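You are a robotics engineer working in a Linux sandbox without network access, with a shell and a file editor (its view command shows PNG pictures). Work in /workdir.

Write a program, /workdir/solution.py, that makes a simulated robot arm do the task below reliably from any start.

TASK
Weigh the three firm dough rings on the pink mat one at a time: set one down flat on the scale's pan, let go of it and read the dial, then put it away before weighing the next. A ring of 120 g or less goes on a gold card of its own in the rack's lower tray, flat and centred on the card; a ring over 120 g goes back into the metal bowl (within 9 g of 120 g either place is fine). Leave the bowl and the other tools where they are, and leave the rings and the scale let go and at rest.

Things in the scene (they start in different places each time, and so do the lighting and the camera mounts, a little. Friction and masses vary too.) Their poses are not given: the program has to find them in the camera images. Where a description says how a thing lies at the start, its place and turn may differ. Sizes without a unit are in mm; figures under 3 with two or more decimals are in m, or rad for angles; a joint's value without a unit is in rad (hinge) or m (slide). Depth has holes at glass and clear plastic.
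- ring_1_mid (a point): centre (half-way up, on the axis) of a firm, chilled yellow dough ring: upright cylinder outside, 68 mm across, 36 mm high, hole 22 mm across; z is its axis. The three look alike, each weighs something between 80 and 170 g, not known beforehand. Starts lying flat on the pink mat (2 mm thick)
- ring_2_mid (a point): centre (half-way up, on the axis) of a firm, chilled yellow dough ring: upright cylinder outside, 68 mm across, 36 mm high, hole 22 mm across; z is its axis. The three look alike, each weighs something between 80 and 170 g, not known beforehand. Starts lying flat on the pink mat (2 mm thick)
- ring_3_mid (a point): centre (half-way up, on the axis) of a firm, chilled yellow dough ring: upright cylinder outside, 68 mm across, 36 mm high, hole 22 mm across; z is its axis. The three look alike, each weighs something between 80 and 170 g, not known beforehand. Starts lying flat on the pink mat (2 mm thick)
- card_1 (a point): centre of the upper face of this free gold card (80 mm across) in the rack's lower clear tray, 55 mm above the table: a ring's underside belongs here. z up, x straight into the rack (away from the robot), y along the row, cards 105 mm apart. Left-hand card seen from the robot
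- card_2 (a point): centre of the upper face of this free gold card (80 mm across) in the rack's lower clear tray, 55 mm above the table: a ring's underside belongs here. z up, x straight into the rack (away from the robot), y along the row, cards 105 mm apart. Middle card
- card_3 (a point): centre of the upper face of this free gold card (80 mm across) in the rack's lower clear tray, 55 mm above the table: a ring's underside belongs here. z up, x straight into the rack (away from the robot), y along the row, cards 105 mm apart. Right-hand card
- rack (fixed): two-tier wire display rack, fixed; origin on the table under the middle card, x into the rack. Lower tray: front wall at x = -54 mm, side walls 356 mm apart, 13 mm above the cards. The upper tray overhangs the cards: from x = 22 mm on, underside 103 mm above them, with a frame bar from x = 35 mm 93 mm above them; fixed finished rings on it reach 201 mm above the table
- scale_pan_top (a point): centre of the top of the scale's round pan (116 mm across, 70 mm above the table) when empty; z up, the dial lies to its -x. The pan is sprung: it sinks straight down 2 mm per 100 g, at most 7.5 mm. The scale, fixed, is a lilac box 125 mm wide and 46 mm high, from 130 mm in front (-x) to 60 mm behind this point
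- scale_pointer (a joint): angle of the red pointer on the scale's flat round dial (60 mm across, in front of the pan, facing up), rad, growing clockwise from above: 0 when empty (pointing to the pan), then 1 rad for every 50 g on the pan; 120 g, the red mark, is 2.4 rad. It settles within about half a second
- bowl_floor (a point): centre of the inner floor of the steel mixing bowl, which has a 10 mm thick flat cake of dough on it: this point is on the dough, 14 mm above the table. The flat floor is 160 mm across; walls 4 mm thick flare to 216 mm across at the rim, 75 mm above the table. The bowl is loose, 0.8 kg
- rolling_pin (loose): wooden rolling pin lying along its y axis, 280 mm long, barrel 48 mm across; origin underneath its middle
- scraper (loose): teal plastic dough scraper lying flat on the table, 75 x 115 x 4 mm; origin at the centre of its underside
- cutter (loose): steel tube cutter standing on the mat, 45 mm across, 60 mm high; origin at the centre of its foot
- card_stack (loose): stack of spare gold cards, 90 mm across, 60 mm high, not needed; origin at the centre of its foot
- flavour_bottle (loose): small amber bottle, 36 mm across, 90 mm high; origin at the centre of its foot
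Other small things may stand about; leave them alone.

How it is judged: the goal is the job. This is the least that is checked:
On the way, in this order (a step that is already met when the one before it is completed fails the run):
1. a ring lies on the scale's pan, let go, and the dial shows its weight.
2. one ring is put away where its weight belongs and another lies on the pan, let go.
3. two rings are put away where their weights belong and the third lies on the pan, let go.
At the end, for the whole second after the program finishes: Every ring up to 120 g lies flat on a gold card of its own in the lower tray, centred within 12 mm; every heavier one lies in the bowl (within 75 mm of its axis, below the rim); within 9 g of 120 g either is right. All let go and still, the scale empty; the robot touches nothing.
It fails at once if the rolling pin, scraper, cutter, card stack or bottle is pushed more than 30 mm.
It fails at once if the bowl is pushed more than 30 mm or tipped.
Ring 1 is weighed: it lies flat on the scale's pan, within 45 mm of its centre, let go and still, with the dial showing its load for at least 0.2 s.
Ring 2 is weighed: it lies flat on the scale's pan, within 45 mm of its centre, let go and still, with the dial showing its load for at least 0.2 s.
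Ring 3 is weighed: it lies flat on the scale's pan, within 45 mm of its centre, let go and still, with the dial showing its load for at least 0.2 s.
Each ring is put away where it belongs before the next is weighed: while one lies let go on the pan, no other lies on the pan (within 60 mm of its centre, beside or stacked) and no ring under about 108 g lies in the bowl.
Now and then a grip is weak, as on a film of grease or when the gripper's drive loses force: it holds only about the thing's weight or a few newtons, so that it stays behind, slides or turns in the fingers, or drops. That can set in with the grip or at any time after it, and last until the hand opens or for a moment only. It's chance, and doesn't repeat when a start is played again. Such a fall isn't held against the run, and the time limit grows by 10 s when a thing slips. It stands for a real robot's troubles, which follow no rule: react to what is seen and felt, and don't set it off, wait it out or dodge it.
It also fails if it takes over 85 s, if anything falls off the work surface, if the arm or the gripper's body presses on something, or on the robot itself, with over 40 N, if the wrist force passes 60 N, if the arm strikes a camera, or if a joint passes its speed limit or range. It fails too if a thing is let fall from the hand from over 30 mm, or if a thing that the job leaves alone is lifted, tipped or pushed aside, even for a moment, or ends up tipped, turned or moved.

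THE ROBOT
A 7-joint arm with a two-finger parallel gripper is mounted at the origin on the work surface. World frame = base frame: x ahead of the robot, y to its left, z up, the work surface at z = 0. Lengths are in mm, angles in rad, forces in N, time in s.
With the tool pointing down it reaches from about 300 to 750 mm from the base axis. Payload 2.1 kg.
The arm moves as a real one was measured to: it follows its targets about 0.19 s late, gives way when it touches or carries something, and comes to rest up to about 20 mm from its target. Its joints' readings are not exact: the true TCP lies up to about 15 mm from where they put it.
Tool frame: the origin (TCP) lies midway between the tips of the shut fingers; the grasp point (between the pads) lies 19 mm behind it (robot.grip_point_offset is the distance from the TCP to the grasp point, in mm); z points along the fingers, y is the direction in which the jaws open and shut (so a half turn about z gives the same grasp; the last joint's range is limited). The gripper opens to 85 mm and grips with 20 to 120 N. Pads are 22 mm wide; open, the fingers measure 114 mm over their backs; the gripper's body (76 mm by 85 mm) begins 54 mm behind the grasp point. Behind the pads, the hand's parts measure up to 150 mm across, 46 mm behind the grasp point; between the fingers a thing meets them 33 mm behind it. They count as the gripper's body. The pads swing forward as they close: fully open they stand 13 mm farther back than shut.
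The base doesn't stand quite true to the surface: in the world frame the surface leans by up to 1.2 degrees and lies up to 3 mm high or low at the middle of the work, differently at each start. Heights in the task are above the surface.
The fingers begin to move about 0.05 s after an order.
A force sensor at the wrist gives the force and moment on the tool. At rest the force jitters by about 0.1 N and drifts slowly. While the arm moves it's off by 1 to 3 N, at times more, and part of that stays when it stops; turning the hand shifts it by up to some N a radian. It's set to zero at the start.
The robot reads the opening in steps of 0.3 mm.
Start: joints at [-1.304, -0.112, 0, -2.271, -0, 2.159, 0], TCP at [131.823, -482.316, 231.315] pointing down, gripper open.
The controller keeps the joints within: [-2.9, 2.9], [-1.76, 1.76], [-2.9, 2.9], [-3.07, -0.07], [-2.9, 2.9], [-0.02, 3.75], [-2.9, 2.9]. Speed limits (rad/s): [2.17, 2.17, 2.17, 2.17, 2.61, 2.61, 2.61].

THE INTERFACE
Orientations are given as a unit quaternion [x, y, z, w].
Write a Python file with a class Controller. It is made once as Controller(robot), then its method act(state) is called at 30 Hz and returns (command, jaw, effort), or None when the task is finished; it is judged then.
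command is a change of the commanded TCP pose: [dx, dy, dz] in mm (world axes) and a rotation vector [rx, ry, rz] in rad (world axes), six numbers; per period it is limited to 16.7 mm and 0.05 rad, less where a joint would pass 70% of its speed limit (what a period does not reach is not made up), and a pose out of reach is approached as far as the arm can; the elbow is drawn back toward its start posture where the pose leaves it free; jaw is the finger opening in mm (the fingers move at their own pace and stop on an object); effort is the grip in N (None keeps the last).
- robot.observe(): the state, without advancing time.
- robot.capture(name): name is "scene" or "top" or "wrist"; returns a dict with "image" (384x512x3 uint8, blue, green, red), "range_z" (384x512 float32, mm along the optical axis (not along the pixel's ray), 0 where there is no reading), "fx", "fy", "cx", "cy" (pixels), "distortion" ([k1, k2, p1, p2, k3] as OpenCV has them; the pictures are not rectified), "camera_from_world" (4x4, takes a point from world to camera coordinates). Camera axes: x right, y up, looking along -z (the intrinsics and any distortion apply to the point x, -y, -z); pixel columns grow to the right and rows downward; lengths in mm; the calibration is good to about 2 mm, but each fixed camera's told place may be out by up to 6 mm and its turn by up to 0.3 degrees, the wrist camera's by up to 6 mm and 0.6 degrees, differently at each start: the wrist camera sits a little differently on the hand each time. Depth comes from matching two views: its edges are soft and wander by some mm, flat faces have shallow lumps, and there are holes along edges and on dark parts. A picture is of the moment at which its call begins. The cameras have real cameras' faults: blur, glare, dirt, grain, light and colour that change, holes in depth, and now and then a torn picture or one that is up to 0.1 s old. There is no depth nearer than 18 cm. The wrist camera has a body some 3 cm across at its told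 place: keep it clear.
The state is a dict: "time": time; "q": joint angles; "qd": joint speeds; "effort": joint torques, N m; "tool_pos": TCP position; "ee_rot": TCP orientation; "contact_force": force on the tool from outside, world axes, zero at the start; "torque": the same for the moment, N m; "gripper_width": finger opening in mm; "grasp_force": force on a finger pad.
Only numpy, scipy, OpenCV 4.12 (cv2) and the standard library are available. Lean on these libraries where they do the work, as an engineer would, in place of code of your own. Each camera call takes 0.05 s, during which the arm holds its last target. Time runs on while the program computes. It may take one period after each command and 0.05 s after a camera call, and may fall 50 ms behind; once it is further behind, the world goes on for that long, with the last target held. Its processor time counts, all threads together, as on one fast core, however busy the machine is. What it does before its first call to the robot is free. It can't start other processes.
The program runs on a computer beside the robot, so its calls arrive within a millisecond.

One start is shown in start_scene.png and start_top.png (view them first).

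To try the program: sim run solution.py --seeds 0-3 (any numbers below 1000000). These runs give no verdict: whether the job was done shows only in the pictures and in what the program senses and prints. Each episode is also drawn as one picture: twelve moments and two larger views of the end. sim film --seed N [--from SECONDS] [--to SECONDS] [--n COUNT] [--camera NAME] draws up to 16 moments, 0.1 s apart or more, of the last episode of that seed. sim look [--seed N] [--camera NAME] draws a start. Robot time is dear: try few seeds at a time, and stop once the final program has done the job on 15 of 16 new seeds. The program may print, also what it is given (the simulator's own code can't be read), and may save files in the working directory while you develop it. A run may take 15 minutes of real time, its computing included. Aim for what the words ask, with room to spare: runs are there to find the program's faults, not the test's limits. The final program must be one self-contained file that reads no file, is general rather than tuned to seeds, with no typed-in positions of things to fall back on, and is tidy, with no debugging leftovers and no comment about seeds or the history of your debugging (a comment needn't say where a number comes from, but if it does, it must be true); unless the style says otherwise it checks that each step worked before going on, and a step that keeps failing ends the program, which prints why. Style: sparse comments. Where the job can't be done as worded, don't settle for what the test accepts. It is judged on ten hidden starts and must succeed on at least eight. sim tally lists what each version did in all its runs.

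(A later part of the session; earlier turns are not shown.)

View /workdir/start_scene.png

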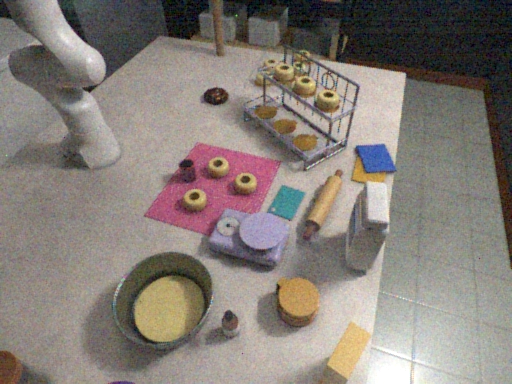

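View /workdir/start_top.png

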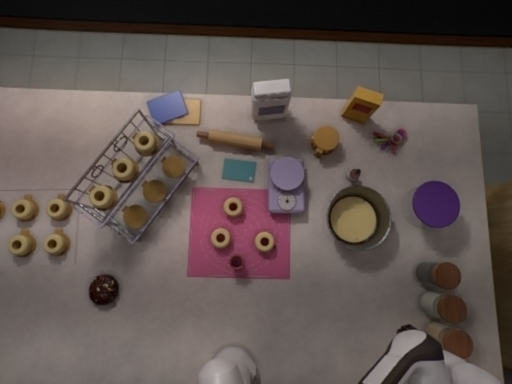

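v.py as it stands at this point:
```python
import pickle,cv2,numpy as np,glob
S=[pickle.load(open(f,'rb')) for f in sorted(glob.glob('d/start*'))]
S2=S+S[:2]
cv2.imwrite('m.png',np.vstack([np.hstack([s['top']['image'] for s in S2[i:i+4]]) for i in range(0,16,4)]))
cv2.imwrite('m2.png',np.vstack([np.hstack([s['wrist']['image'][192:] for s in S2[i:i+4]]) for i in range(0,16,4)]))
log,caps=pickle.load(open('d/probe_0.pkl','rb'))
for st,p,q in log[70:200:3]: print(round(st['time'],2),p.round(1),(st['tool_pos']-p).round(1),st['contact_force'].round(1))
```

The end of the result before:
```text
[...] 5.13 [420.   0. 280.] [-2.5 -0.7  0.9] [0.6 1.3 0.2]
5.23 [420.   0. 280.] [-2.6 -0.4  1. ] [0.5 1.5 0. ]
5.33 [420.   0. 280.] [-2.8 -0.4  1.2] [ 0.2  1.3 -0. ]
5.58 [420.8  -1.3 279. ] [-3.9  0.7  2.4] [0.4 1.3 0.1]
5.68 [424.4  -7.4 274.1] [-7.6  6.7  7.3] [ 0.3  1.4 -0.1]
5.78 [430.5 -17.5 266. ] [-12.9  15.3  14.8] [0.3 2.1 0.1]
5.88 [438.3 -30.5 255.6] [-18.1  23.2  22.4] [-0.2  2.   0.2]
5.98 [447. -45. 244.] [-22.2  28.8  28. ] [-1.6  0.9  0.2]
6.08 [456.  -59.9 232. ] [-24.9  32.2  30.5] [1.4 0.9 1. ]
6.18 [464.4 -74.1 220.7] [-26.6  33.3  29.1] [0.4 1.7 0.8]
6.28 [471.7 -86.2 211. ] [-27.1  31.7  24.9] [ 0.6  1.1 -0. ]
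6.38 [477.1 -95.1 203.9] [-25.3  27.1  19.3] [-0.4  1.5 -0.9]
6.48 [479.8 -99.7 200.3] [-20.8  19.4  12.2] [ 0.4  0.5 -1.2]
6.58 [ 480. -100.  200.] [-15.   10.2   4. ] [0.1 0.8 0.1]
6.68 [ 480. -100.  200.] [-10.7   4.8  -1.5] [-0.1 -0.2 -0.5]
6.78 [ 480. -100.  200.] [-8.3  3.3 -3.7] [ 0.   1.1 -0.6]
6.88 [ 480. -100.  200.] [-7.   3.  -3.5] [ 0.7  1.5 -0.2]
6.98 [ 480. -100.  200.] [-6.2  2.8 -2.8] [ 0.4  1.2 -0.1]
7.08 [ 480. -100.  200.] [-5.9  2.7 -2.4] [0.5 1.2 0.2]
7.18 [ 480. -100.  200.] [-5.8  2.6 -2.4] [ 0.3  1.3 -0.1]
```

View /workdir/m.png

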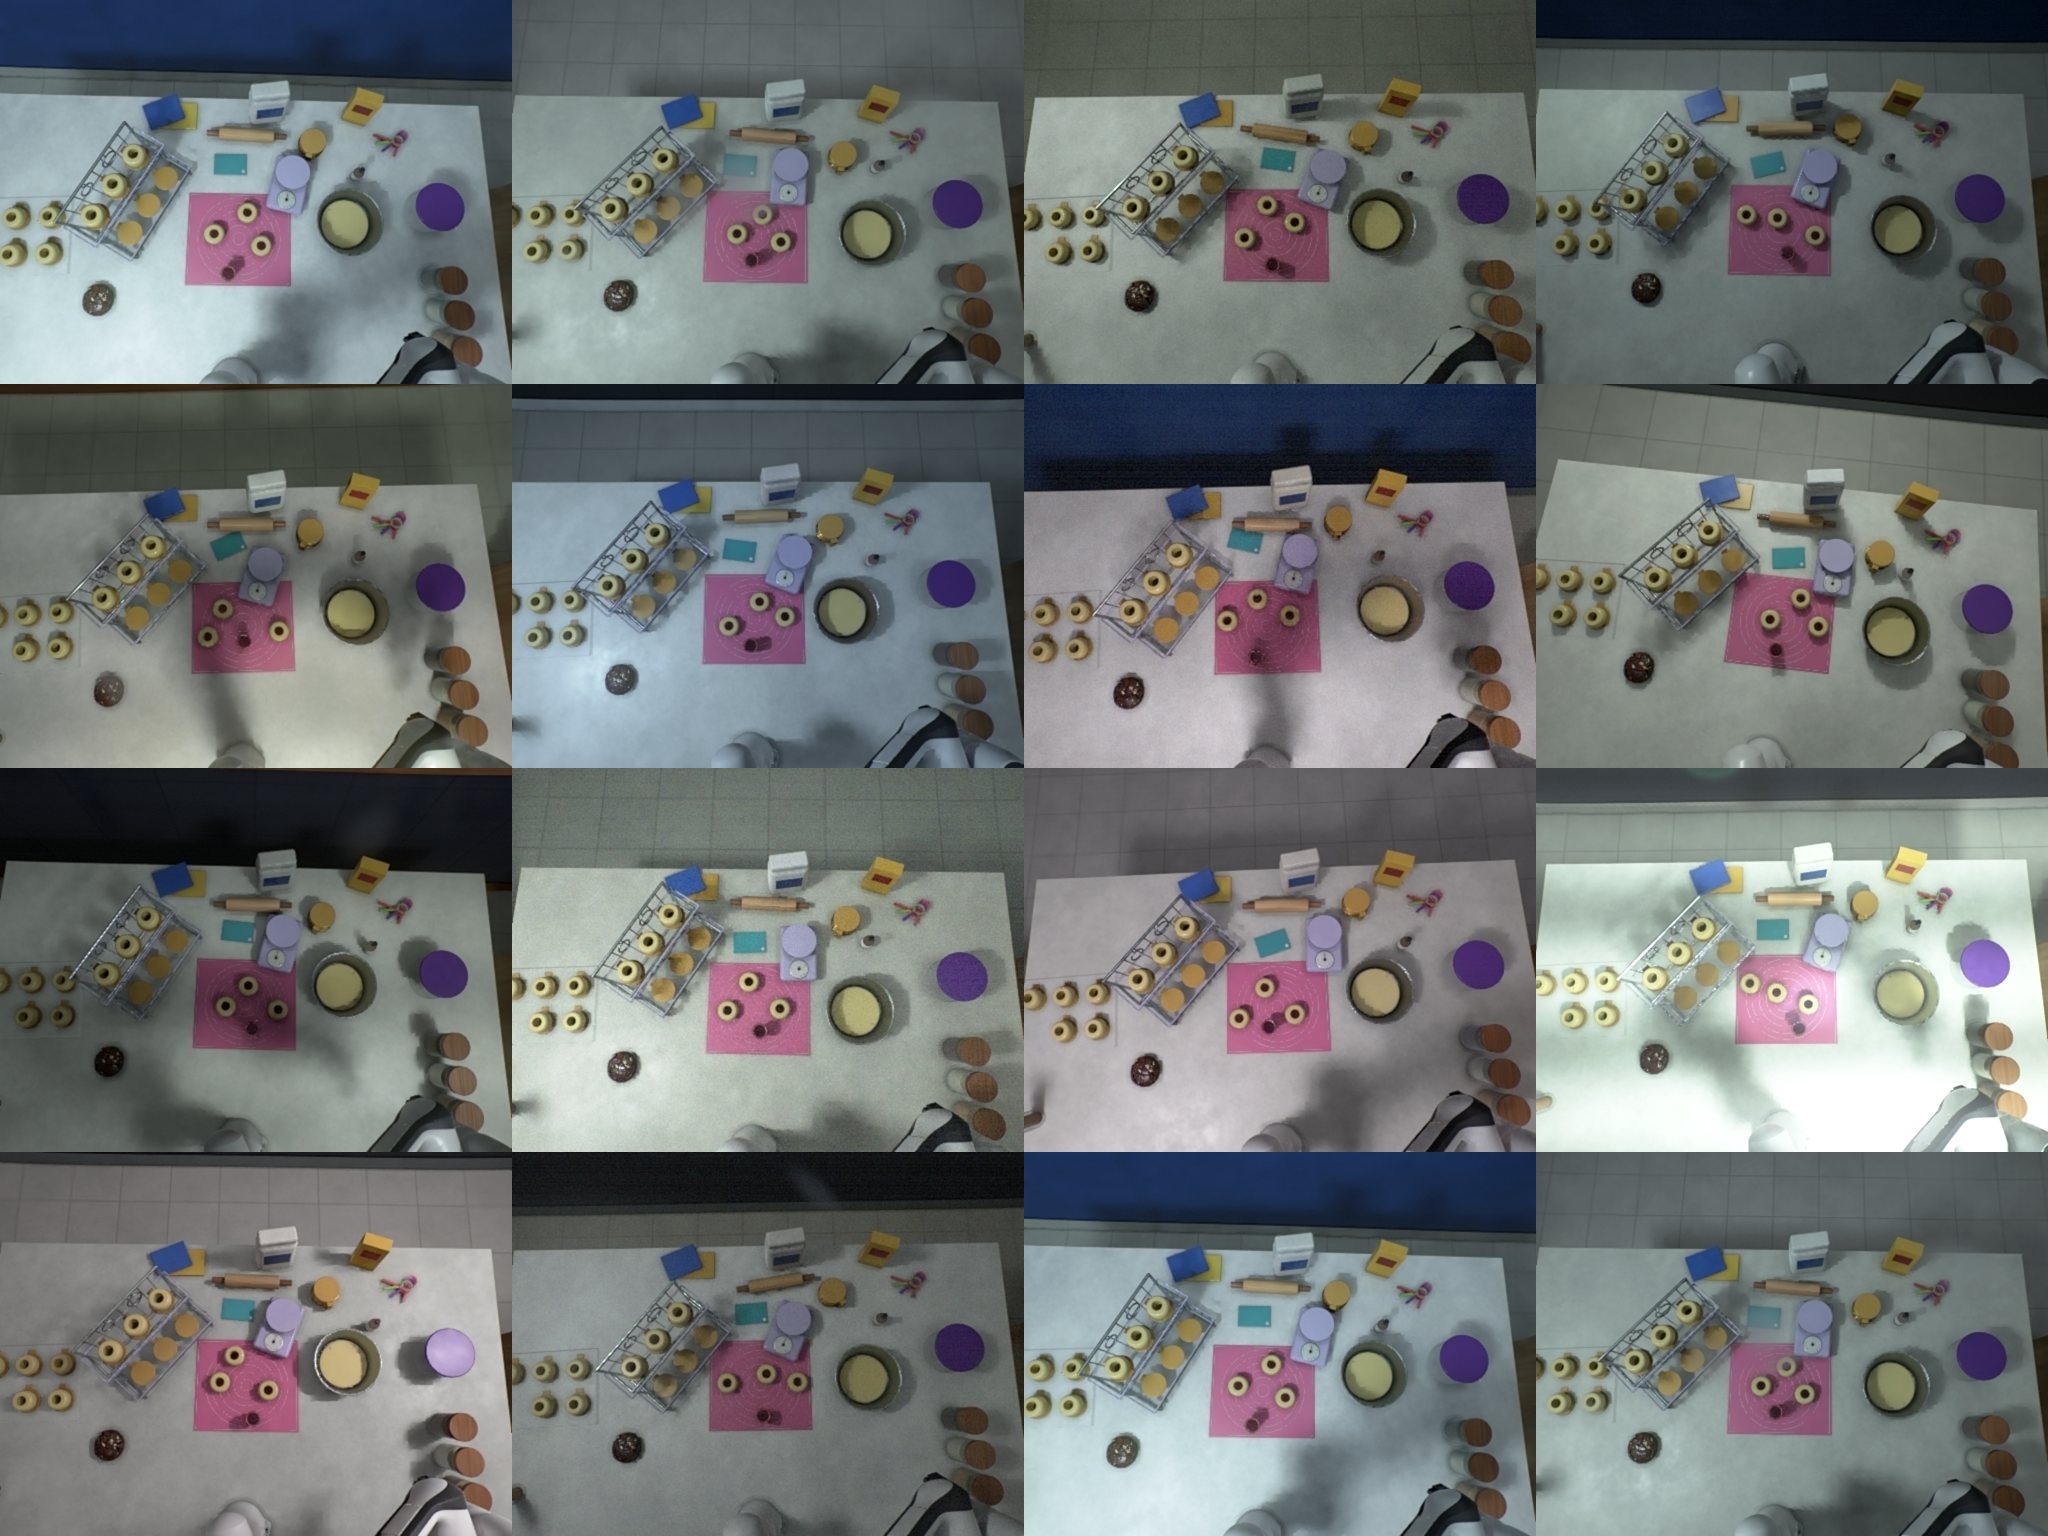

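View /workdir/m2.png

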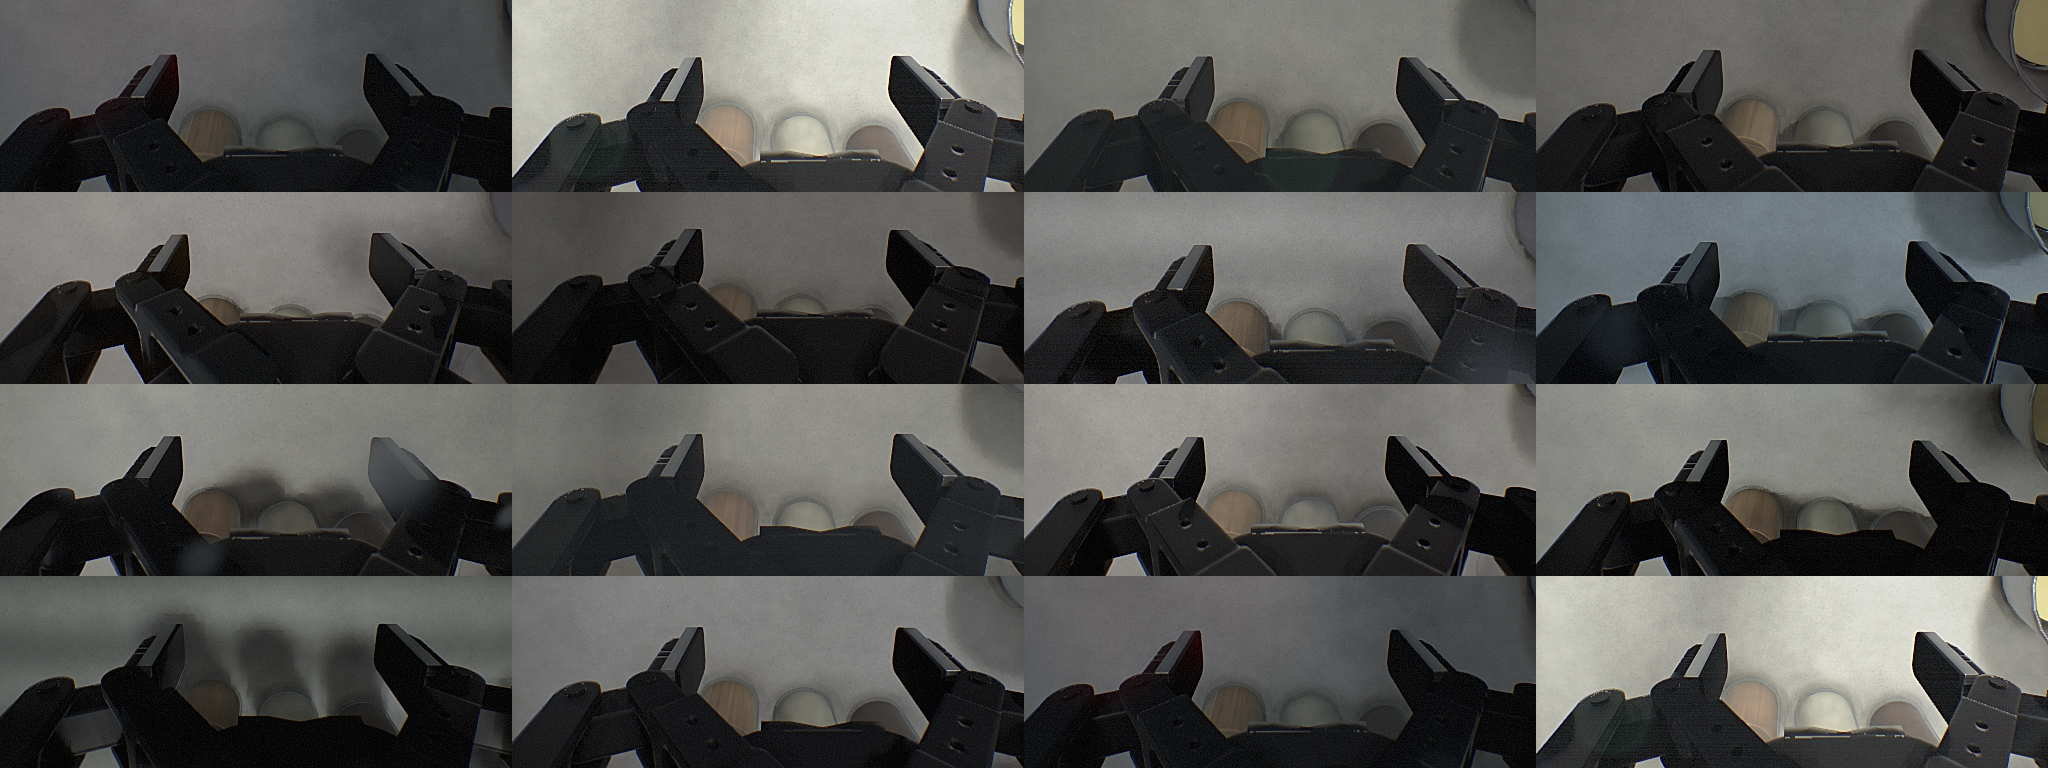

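```bash
cd /workdir; cat > p1.py <<'E'
"""Weigh three dough rings on the scale and sort them onto the rack's cards or into the bowl."""
import itertools
from collections import deque

import cv2
import numpy as np
from scipy.optimize import least_squares
from scipy.spatial import cKDTree
from scipy.spatial.transform import Rotation

cv2.setNumThreads(1)

DT = 1 / 30
UP = np.array([0.0, 0.0, 1.0])

RING_R, RING_HALF, HOLE_R = 34.0, 18.0, 11.0
MAT_H = 2.0
PAN_R, PAN_H = 58.0, 70.0
DIAL_R, DIAL_H = 30.0, 47.0
CARD_R, CARD_H, CARD_PITCH = 40.0, 55.0, 105.0
DOUGH_R, DOUGH_H, RIM_R, RIM_H = 75.0, 14.0, 108.0, 75.0
GRAMS_PER_RAD, LIMIT_GRAMS = 50.0, 120.0

OPEN = 85.0
OPEN_TIPS = np.array([[-11.0, 42.5, -13.0], [-11.0, -42.5, -13.0]])


class Failure(Exception):
    pass


def unit(v):
    return v / np.linalg.norm(v)


def heading(angle):
    return np.array([np.cos(angle), np.sin(angle), 0.0])


def bearing(v):
    return np.arctan2(v[1], v[0])


def wrap(angle):
    return (angle + np.pi) % (2 * np.pi) - np.pi


def flat_dist(a, b):
    return np.linalg.norm((np.asarray(a) - b)[..., :2], axis=-1)


def ramp(x, lo, hi):
    return np.clip((x - lo) / (hi - lo), 0, 1).astype(np.float32)


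class Lens:
    def __init__(self, shot):
        self.K = np.array([[shot["fx"], 0, shot["cx"]], [0, shot["fy"], shot["cy"]], [0, 0, 1]])
        self.dist = np.asarray(shot["distortion"], float)
        self.size = shot["range_z"].shape[::-1]
        grid = np.dstack(np.meshgrid(*map(np.arange, self.size))).astype(np.float32)
        xy = cv2.undistortPoints(grid.reshape(-1, 1, 2), self.K, self.dist).reshape(grid.shape)
        self.rays = np.dstack([xy, np.ones(grid.shape[:2], np.float32)])
        self.undistort = cv2.initUndistortRectifyMap(self.K, self.dist, None, self.K, self.size, cv2.CV_32FC1)


class View:
    """One picture as world points, heights above the table and colour scores."""

    def __init__(self, shot, lens, shift=0.0):
        self.lens, self.image = lens, shot["image"]
        pose = np.linalg.inv(shot["camera_from_world"])
        self.axes, self.eye = pose[:3, :3] * [1, -1, -1], pose[:3, 3] + shift
        depth = shot["range_z"]
        self.seen = depth > 0
        self.points = cv2.transform(lens.rays * depth[..., None], np.c_[self.axes, self.eye])
        self.fit_table()
        self.height = cv2.transform(self.points, np.array([[*-self.plane[:2], 1, -self.plane[2]]]))
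        self.colour = cv2.blur(self.image, (3, 3)).astype(np.float32) * self.gain
        b, g, r = cv2.split(self.colour)
        level = cv2.max(cv2.max(r, g), b) + 0.1
        self.yellow = (cv2.min(r, g) - b) / level
        self.red = (r - g) / level
        self.blue = (b - g) / level

    def fit_table(self):
        keep = self.seen[::6, ::6]
        points, colour = self.points[::6, ::6][keep].astype(float), self.image[::6, ::6][keep] + 8.0
        pink = colour[:, 2] > 1.4 * colour[:, 1]
        grey = colour.max(1) < 1.4 * colour.min(1)
        z = points[:, 2] - MAT_H * pink
        near = (abs(z) < 35) & (grey | pink)
        if near.sum() < 30:
            raise Failure("the table is not in view")
        design = np.c_[points[:, :2], np.ones(len(z))]
        self.plane = np.array([0, 0, np.median(z[near])])
        for tolerance in (15, 8, 4, 3):
            on = near & (abs(z - design @ self.plane) < tolerance)
            self.plane = np.linalg.lstsq(np.r_[design[on], 300 * np.eye(3)[:2]], np.r_[z[on], 0, 0], rcond=None)[0]
        white = colour[on & grey] if (on & grey).sum() > 20 else np.full((1, 3), colour.mean())
        self.gain = (1 / np.maximum(np.median(white, axis=0) - 8, 10)).astype(np.float32)

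    def at(self, xy, height):
        return np.array([xy[0], xy[1], self.plane @ [xy[0], xy[1], 1] + height])

    def pixels(self, points):
        local = (points.reshape(-1, 3) - self.eye) @ self.axes
        ideal = local[:, :2] / np.maximum(local[:, 2:], 1) * self.lens.K[[0, 1], [0, 1]] + self.lens.K[:2, 2]
        ideal = ideal.reshape(-1, points.shape[-2], 2).astype(np.float32)
        return np.dstack([cv2.remap(m, ideal, None, cv2.INTER_LINEAR, borderValue=-1e4) for m in self.lens.undistort])

    def sample(self, layer, points, outside=0.0):
        return cv2.remap(np.asarray(layer, np.float32), self.pixels(points), None, cv2.INTER_LINEAR,
                         borderValue=outside)

    def level(self, height, tolerance):
        """Score of lying at this height; holes in the depth get the benefit of some doubt."""
        return np.where(self.seen, ramp(abs(self.height - height), 1.5 * tolerance, tolerance), np.float32(0.6))

    def discs(self, layer, height, radius, centre, span, step, count=1, rim=12.0, hole=0.0):
        """The best matches (score, point) of a level disc of known size in a score layer."""
        offsets = np.arange(-span - radius - rim, span + radius + rim + step, step)
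        x, y = np.meshgrid(centre[0] + offsets, centre[1] + offsets)
        grid = np.dstack([x, y, self.plane[0] * x + self.plane[1] * y + self.plane[2] + height])
        n = int((radius + rim) / step)
        rho = step * np.hypot(*np.mgrid[-n:n + 1, -n:n + 1])
        inside, outside = (rho <= radius) & (rho >= hole), (rho > radius) & (rho <= radius + rim)
        kernel = (inside / inside.sum() - outside / outside.sum()).astype(np.float32)
        score = cv2.matchTemplate(self.sample(layer, grid), kernel, cv2.TM_CCORR)
        found = []
        for _ in range(count):
            _, best, _, (u, v) = cv2.minMaxLoc(score)
            found.append((best, grid[v + n, u + n]))
            cv2.circle(score, (u, v), int(1.6 * radius / step), -1, -1)
        return found

    def dough(self):
        return ramp(self.yellow, 0.08, 0.2) * ramp(self.red, 0.3, 0.2)

    def gold(self):
        return ramp(self.yellow, 0.08, 0.2) * ramp(self.red, 0.08, 0.16)

    def lilac(self):
        return ramp(self.blue, 0.04, 0.11) * ramp(self.red, 0.3, 0.2)

    def pink(self):
        return ramp(self.red, 0.2, 0.3) * ramp(self.blue, -0.02, 0.05) * ramp(self.red - self.blue, 0, 0.1)


def survey(view):
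    """Rough places of the mat, rings, scale, bowl and cards, from a fixed camera."""
    area = dict(centre=(400, 0), span=600, step=4.0)
    _, mat = view.discs(view.pink() * view.level(MAT_H, 12), MAT_H, 150, rim=60, **area)[0]
    top = MAT_H + 2 * RING_HALF
    rings = view.discs(view.dough() * view.level(top - 8, 20), top, RING_R, mat, 170, 3.0, 3, hole=HOLE_R + 3)
    pan = view.discs(view.lilac() * view.level(PAN_H, 10), PAN_H, PAN_R, **area)[0]
    box = cv2.blur(view.lilac(), (3, 3))
    dial = view.discs((1 - box) * view.level(DIAL_H, 12), DIAL_H, DIAL_R, pan[1], 110, 3.0, rim=9)[0]
    bowl = view.discs(view.dough() * view.level(DOUGH_H, 12), DOUGH_H, DOUGH_R, **area)[0]
    cards = view.discs(view.gold() * view.level(CARD_H, 10), CARD_H, CARD_R, count=7, **area)

    def misfit(row):
        a, b, c = (p for _, p in row)
        return abs(flat_dist(a, c) - 2 * CARD_PITCH) + 2 * flat_dist((a + c) / 2, b) - 20 * min(s for s, _ in row)

    row = min(itertools.permutations(cards, 3), key=misfit)
    checks = {"rings": min(s for s, _ in rings) > 0.3, "pan": pan[0] > 0.3, "bowl": bowl[0] > 0.3,
              "dial": dial[0] > 0.25 and 80 < flat_dist(dial[1], pan[1]) < 115, "cards": misfit(row) < 15}
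    print([round(s,2) for s,_ in rings+[pan,dial,bowl]+list(row)],round(misfit(row)),round(flat_dist(dial[1], pan[1])),[k for k in checks if not checks[k]])
    return dict(mat=mat, rings=[p for _, p in rings], pan=pan[1], dial=dial[1], bowl=bowl[1],
                cards=np.array([p for _, p in row]))


def mount_shift(shot, lens, tcp, rot):
    """Correction of the wrist camera's place (tool frame), from where it sees the open fingertips."""
    pose = np.linalg.inv(shot["camera_from_world"])
    axes = rot.as_matrix().T @ (pose[:3, :3] * [1, -1, -1])
    eye = rot.inv().apply(pose[:3, 3] - tcp)

    def tips(shift):
        return cv2.projectPoints((OPEN_TIPS - eye - shift) @ axes, np.zeros(3), np.zeros(3), lens.K, lens.dist)[0][:, 0]

    shade = np.log(cv2.GaussianBlur(shot["image"].mean(2, dtype=np.float32), (0, 0), 0.8) + 15)
    down, right = np.gradient(shade)
    top_edge = cv2.blur(np.clip(-down, -0.3, 0.3), (11, 1))
    side_edge = cv2.blur(np.clip(right, -0.3, 0.3), (1, 17))
    seen = []
    for (u, v), inward in zip(tips(0).round().astype(int), (1, -1)):
        score = np.minimum(np.roll(top_edge, 7 * inward, 1), 9) + np.roll(inward * side_edge, -11, 0)
        _, best, _, (du, dv) = cv2.minMaxLoc(score[v - 25:v + 26, u - 25:u + 26])
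        seen.append((u + du - 25, v + dv - 25))
    fit = least_squares(lambda s: np.r_[(tips(s) - seen).ravel(), 0.15 * s], np.zeros(3))
    print(tips(0).round(1).ravel(),np.ravel(seen),fit.x.round(1),round(fit.cost,1),round(best,2))
    return fit.x
E
cat > v.py <<'E'
import pickle,cv2,numpy as np,glob,time
from p1 import *
S=[pickle.load(open(f,'rb')) for f in sorted(glob.glob('d/start*'))]
ims=[]
for s in S:
  for n in ('top','scene'):
    t=time.process_time(); L=Lens(s[n]); t1=time.process_time(); v=View(s[n],L); t2=time.process_time(); r=survey(v); t3=time.process_time()
    P=np.array(r['rings']+[r['pan'],r['dial'],r['bowl'],*r['cards']])
    if n=='top':
        P0=P; im=v.image.copy()
        for p in v.pixels(P)[0]: cv2.circle(im,tuple(int(x) for x in p),3,(0,255,0),-1)
        ims.append(im[60:330,40:440]); print('   pan',r['pan'].round(),'bowl',r['bowl'].round(),'cards',r['cards'][1].round(),[round(float(np.median(v.height[v.seen&(flat_dist(v.points,p)<22)])),1) for p in P[3:]])
    else: print('   diff',np.linalg.norm(P[:,None]-P0,axis=2).min(1).round())
print(t1-t,t2-t1,t3-t2)
ims+=ims[:2]
cv2.imwrite('m.png',np.vstack([np.hstack(ims[i:i+4]) for i in range(0,16,4)]))
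sh=[mount_shift(s['wrist'],Lens(s['wrist']),s['wrist']['st']['tool_pos'],Rotation.from_quat(s['wrist']['st']['ee_rot'])) for s in S]
print(np.mean(sh,0),np.std(sh,0))
E
python3 v.py
```

View /workdir/m.png

```text
[0.63, 0.52, 0.46, 0.9, 0.51, 0.4, 0.82, 0.82, 0.82] -15 91 []
   pan [ 662. -178.   61.] bowl [ 521. -355.    7.] cards [544. 296.  49.] [70.1, 46.6, 14.3, 55.1, 54.8, 55.0]
[0.77, 0.76, 0.71, 0.91, 0.72, 0.44, 0.82, 0.8, 0.79] -10 98 []
   diff [18. 23. 18. 12.  7. 22. 12. 12. 10.]
[0.46, 0.39, 0.24, 0.88, 0.66, 0.42, 0.77, 0.63, 0.71] -4 95 ['rings']
   pan [ 682. -126.   73.] bowl [ 433. -395.   15.] cards [532. 284.  63.] [71.1, 49.8, 13.5, 56.4, 56.0, 55.4]
[0.66, 0.54, 0.4, 0.89, 0.58, 0.47, 0.75, 0.73, 0.6] -5 96 []
   diff [16. 98. 22.  7.  6. 25.  8. 11. 11.]
[0.65, 0.63, 0.61, 0.9, 0.73, 0.37, 0.79, 0.77, 0.76] -9 92 []
   pan [ 666. -182.   67.] bowl [ 461. -331.    8.] cards [536. 276.  59.] [70.2, 47.6, 13.3, 54.4, 55.8, 55.6]
[0.75, 0.73, 0.71, 0.93, 0.72, 0.46, 0.85, 0.83, 0.82] -10 96 []
   diff [ 4.  7.  3.  8. 11. 22.  8.  6.  8.]
[0.47, 0.46, 0.46, 0.87, 0.71, 0.4, 0.8, 0.8, 0.71] -10 92 []
   pan [ 650. -150.   72.] bowl [ 429. -415.   12.] cards [560. 304.  57.] [70.0, 49.6, 14.8, 55.1, 54.8, 54.4]
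[0.69, 0.63, 0.08, 0.88, 0.76, 0.51, 0.83, 0.83, 0.81] -12 96 ['rings']
   diff [ 9.  7. 42. 11.  7. 23.  5.  5.  5.]
[0.6, 0.59, 0.47, 0.89, 0.74, 0.37, 0.72, 0.73, 0.72] -8 93 []
   pan [646. -90.  67.] bowl [ 505. -387.   13.] cards [556. 272.  52.] [70.9, 48.0, 13.3, 55.7, 55.1, 54.8]
[0.79, 0.76, 0.75, 0.9, 0.68, 0.46, 0.85, 0.8, 0.78] -9 99 []
   diff [18. 15. 23. 13. 11. 27. 11. 13. 12.]
[0.51, 0.49, 0.44, 0.86, 0.73, 0.44, 0.67, 0.78, 0.48] -3 90 []
   pan [ 662. -150.   66.] bowl [ 449. -323.    7.] cards [564. 292.  58.] [68.7, 47.7, 15.4, 54.7, 55.6, 54.1]
[0.74, 0.67, 0.65, 0.87, 0.57, 0.45, 0.77, 0.8, 0.77] -9 98 []
   diff [ 7. 11.  7.  6.  6. 16.  0.  4.  0.]
[0.6, 0.59, 0.51, 0.87, 0.74, 0.44, 0.85, 0.82, 0.84] -10 95 []
   pan [ 686. -126.   71.] bowl [ 497. -395.   17.] cards [520. 248.  58.] [69.7, 48.0, 13.0, 55.7, 55.5, 55.3]
[0.8, 0.78, 0.72, 0.92, 0.73, 0.47, 0.84, 0.81, 0.83] -15 98 []
   diff [12.  9.  9.  2.  4. 17.  6.  4.  4.]
[0.46, 0.44, 0.35, 0.89, 0.7, 0.36, 0.81, 0.82, 0.81] -10 89 []
   pan [ 674. -170.   70.] bowl [ 477. -403.    8.] cards [544. 240.  60.] [71.5, 48.1, 14.0, 55.7, 55.7, 55.8]
[0.78, 0.73, 0.2, 0.9, 0.67, 0.49, 0.84, 0.84, 0.83] -10 95 ['rings']
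   diff [14. 14. 13.  7.  5. 36.  6.  7.  7.]
[0.48, 0.48, 0.47, 0.9, 0.73, 0.4, 0.84, 0.84, 0.82] -15 91 []
   pan [ 686. -134.   73.] bowl [ 525. -363.   19.] cards [560. 284.  57.] [68.5, 47.0, 13.8, 55.3, 56.1, 56.7]
[0.78, 0.76, 0.15, 0.89, 0.76, 0.5, 0.84, 0.84, 0.81] -10 98 ['rings']
   diff [14. 19. 18. 14. 10. 29. 12. 12. 11.]
[0.41, 0.38, 0.32, 0.86, 0.65, 0.42, 0.8, 0.8, 0.78] -14 89 []
   pan [ 670. -138.   65.] bowl [ 433. -315.   13.] cards [592. 256.  48.] [67.7, 46.8, 14.8, 54.3, 55.4, 53.3]
[0.61, 0.52, 0.48, 0.9, 0.5, 0.42, 0.83, 0.81, 0.75] -9 95 []
   diff [11. 14. 17.  9. 13. 30. 13. 13. 16.]
[0.46, 0.46, 0.45, 0.88, 0.7, 0.44, 0.82, 0.81, 0.81] -16 92 []
   pan [ 682. -174.   67.] bowl [ 497. -331.   12.] cards [552. 272.  59.] [69.7, 45.3, 13.6, 54.9, 55.0, 54.4]
[0.67, 0.6, 0.5, 0.91, 0.65, 0.41, 0.82, 0.82, 0.81] -9 95 []
   diff [13. 14. 14. 11.  7. 21.  6.  9.  9.]
[0.32, 0.22, 0.22, 0.9, 0.58, 0.6, 0.23, 0.2, 0.13] 15 89 ['rings']
   pan [ 662. -162.   65.] bowl [ 453. -403.   10.] cards [520. 260.  46.] [70.7, 48.0, 12.5, 56.4, 57.2, 53.0]
[0.76, 0.75, 0.7, 0.92, 0.73, 0.41, 0.84, 0.85, 0.83] -9 95 []
   diff [125.  15.  16.   9.   5.  14.   4.   9.   8.]
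[0.52, 0.51, 0.48, 0.9, 0.72, 0.41, 0.86, 0.85, 0.85] -17 91 []
   pan [ 670. -122.   74.] bowl [ 513. -315.   17.] cards [556. 268.  54.] [70.5, 46.1, 13.3, 53.5, 54.7, 56.9]
[0.79, 0.75, 0.75, 0.91, 0.66, 0.55, 0.85, 0.84, 0.83] -17 95 []
   diff [21. 24. 21. 11.  8. 23. 12. 12. 12.]
[0.59, 0.53, 0.52, 0.89, 0.72, 0.39, 0.68, 0.68, 0.27] 1 94 []
   pan [ 666. -122.   76.] bowl [ 437. -367.   19.] cards [532. 240.  64.] [69.4, 49.5, 13.9, 52.6, 54.9, 54.5]
[0.75, 0.71, 0.33, 0.76, 0.7, 0.43, 0.84, 0.85, 0.82] -10 95 []
   diff [15. 13. 36. 15. 13. 27. 14. 16. 14.]
0.07694381800000016 0.017352918000000273 0.16193618700000023
[186.7 238.  376.1 238. ] [177 246 365 246] [-3.9 -4.6  0. ] 0.4 0.55
[186.7 238.1 376.1 238. ] [190 249 378 248] [-4.9  1.3  0.4] 0.5 0.59
[186.7 238.  376.1 238. ] [189 248 374 249] [-5.9  0.3 -1.6] 0.7 0.58
[186.7 238.1 376.1 238. ] [185 242 376 242] [-1.2 -0.5  1.5] 0.0 0.54
[186.7 238.1 376.1 238. ] [188 234 370 233] [-0.2 -0.7 -5.7] 0.6 0.57
[186.7 238.  376.1 238. ] [190 228 376 230] [ 3.   0.9 -3.4] 1.3 0.6
[186.7 238.1 376.1 238. ] [188 245 381 245] [-1.9  1.2  3.2] 0.2 0.58
[186.7 238.1 376.1 238. ] [181 242 372 241] [-1.  -2.3  1.5] 0.3 0.59
[186.7 238.  376.1 238. ] [181 244 370 245] [-2.9 -2.6  0.5] 0.5 0.34
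[186.7 238.  376.1 238. ] [191 242 380 242] [-1.8  1.9  0.3] 0.1 0.57
[186.7 238.1 376.1 238. ] [180 245 363 244] [-4.8 -4.2 -3.6] 0.9 0.56
[186.7 238.  376.1 238. ] [191 248 375 248] [-6.   1.1 -2.4] 0.5 0.58
[186.7 238.  376.1 238. ] [183 240 377 239] [ 0.7 -0.9  3.2] 0.3 0.59
[186.7 238.  376.1 238. ] [191 243 383 243] [-1.4  2.3  2.4] 0.1 0.59
[-2.31683294 -0.49452759 -0.27219986] [2.50421816 2.12942487 2.61894749]
```

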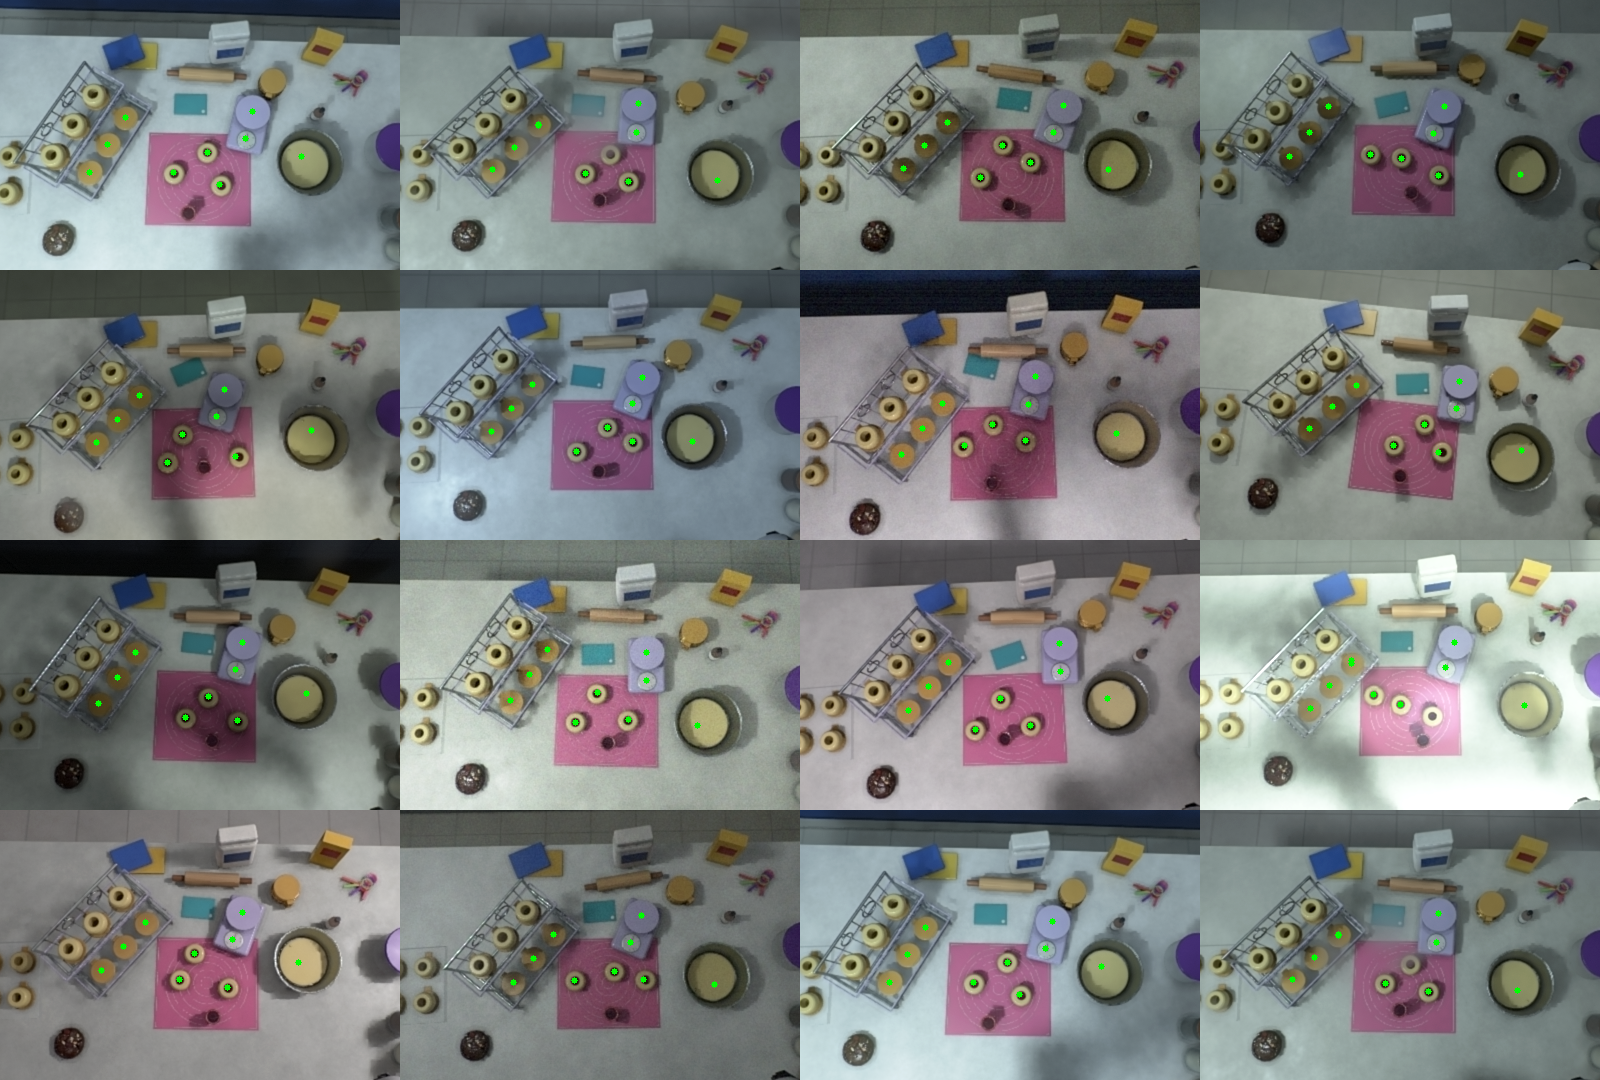

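```bash
cd /workdir; cat > v.py <<'E'
import pickle,cv2,numpy as np,glob,time
from p1 import *
log,caps=pickle.load(open('d/probe_0.pkl','rb'))
w={c['tag']:c for c in caps if c['name']=='wrist'}
L=Lens(w['start'])
V={k:View(c,L,Rotation.from_quat(c['st']['ee_rot']).apply([-2,-4.6,0])) for k,c in w.items()}
def plot(r,h,s=8,W=900,H=400):
    im=np.full((H,W,3),255,np.uint8)
    for x in range(0,200,10): cv2.line(im,(x*s,0),(x*s,H),(200,200,200)); cv2.line(im,(0,H-20-x*s),(W,H-20-x*s),(200,200,200))
    for a,b in zip(r,h): cv2.circle(im,(int(a*s),int(H-20-b*s)),1,(0,0,200),-1)
    return im
for k in ('bowl','mat','scale','rack'):
    v=V[k]; print(k,v.plane, v.at((480,0),0))
    R=v.discs(v.dough()*v.level(32,10),38,34,(480,0),170,1.0,3,hole=12)
    print([(round(s,2),p.round(1)) for s,p in R])
v=V['scale']; R=v.discs(v.dough()*v.level(32,10),38,34,(480,0),170,1.0,3,hole=12)
p=R[0][1]; m=v.seen&(flat_dist(v.points,p)<50)&(v.yellow>.15); a=plot(flat_dist(v.points[m],p),v.height[m])
v=V['bowl']; m=v.seen&(flat_dist(v.points,np.array([500,-370,0]))<150)&(v.height>25)&(v.height<68); P=v.points[m][::5]; h=v.height[m][::5]
f=least_squares(lambda c:np.linalg.norm(P[:,:2]-c[:2],axis=1)-c[2]-c[3]*(h-14),[500,-370,80,.4],loss='cauchy',f_scale=2); print(f.x)
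c=np.r_[f.x[:2],0]; m=v.seen&(flat_dist(v.points,c)<130); b=plot(flat_dist(v.points[m],c)[::3],v.height[m][::3],4)
v=V['jaw85']; d=v.discs((1-v.lilac())*v.level(47,8),47,30,(570,-160),60,1.0,rim=9)[0]; print(d)
x,y=np.meshgrid(np.arange(-50,50,.25),np.arange(-50,50,.25)); g=np.dstack([d[1][0]-y,d[1][1]-x,0*x+d[1][2]])
e=np.clip(v.sample(v.image,g)*1.8,0,255).astype(np.uint8); e2=cv2.cvtColor(np.clip(v.sample(v.red,g)*400+100,0,255).astype(np.uint8),cv2.COLOR_GRAY2BGR)
print(np.median(v.height[v.seen&(flat_dist(v.points,d[1])<25)]))
v=V['rack']; C=v.discs(v.gold()*v.level(55,8),55,40,(540,290),200,1.0,3); print(C)
x,y=np.meshgrid(np.arange(-100,100,.5),np.arange(-100,100,.5)); d=C[0]; g=np.dstack([d[1][0]-y,d[1][1]-x,0*x+d[1][2]])
e3=np.clip(v.sample(v.image,g)*1.8,0,255).astype(np.uint8); e3[...,0]=v.sample(v.seen,g)*100
cv2.imwrite('m.png',np.vstack([np.hstack([a,b]),np.hstack([e,e2,e3,np.zeros((400,600,3),np.uint8)])]))
E
python3 v.py
```

View /workdir/m.png

```text
bowl [-0.00466064 -0.02826673  3.64419833] [480.           0.           1.40708893]
[(0.78, array([530. , -52. ,  40.6])), (0.75, array([ 424. , -100. ,   42.5])), (0.08, array([455. ,  44. ,  38.3]))]
mat [ 0.00810511 -0.0163778   5.05690856] [480.           0.           8.94736118]
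[(0.85, array([537. , -42. ,  48.1])), (0.79, array([466. ,  63. ,  45.8])), (0.79, array([432., -88.,  48.]))]
scale [ 0.00717378 -0.0178926   2.76799663] [480.           0.           6.21140898]
[(0.82, array([536. , -45. ,  45.4])), (0.75, array([465.,  60.,  43.])), (0.74, array([431. , -92. ,  45.5]))]
rack [ 1.20648694e-02 -2.71415077e-03  3.95041742e+00] [480.           0.           9.74155475]
[(0.8, array([541. , -32. ,  48.6])), (0.75, array([470. ,  72. ,  47.4])), (0.45, array([435. , -79. ,  47.4]))]
[ 5.07718822e+02 -3.80832541e+02  8.96424625e+01  2.36899955e-01]
(0.6599003672599792, array([ 584.        , -168.        ,   56.89593997]))
47.82515
[(0.9160131216049194, array([559.        , 288.        ,  64.91300401])), (0.9116857051849365, array([467.        , 338.        ,  63.66732849])), (0.28368186950683594, array([642.        , 244.        ,  66.03381081]))]
```

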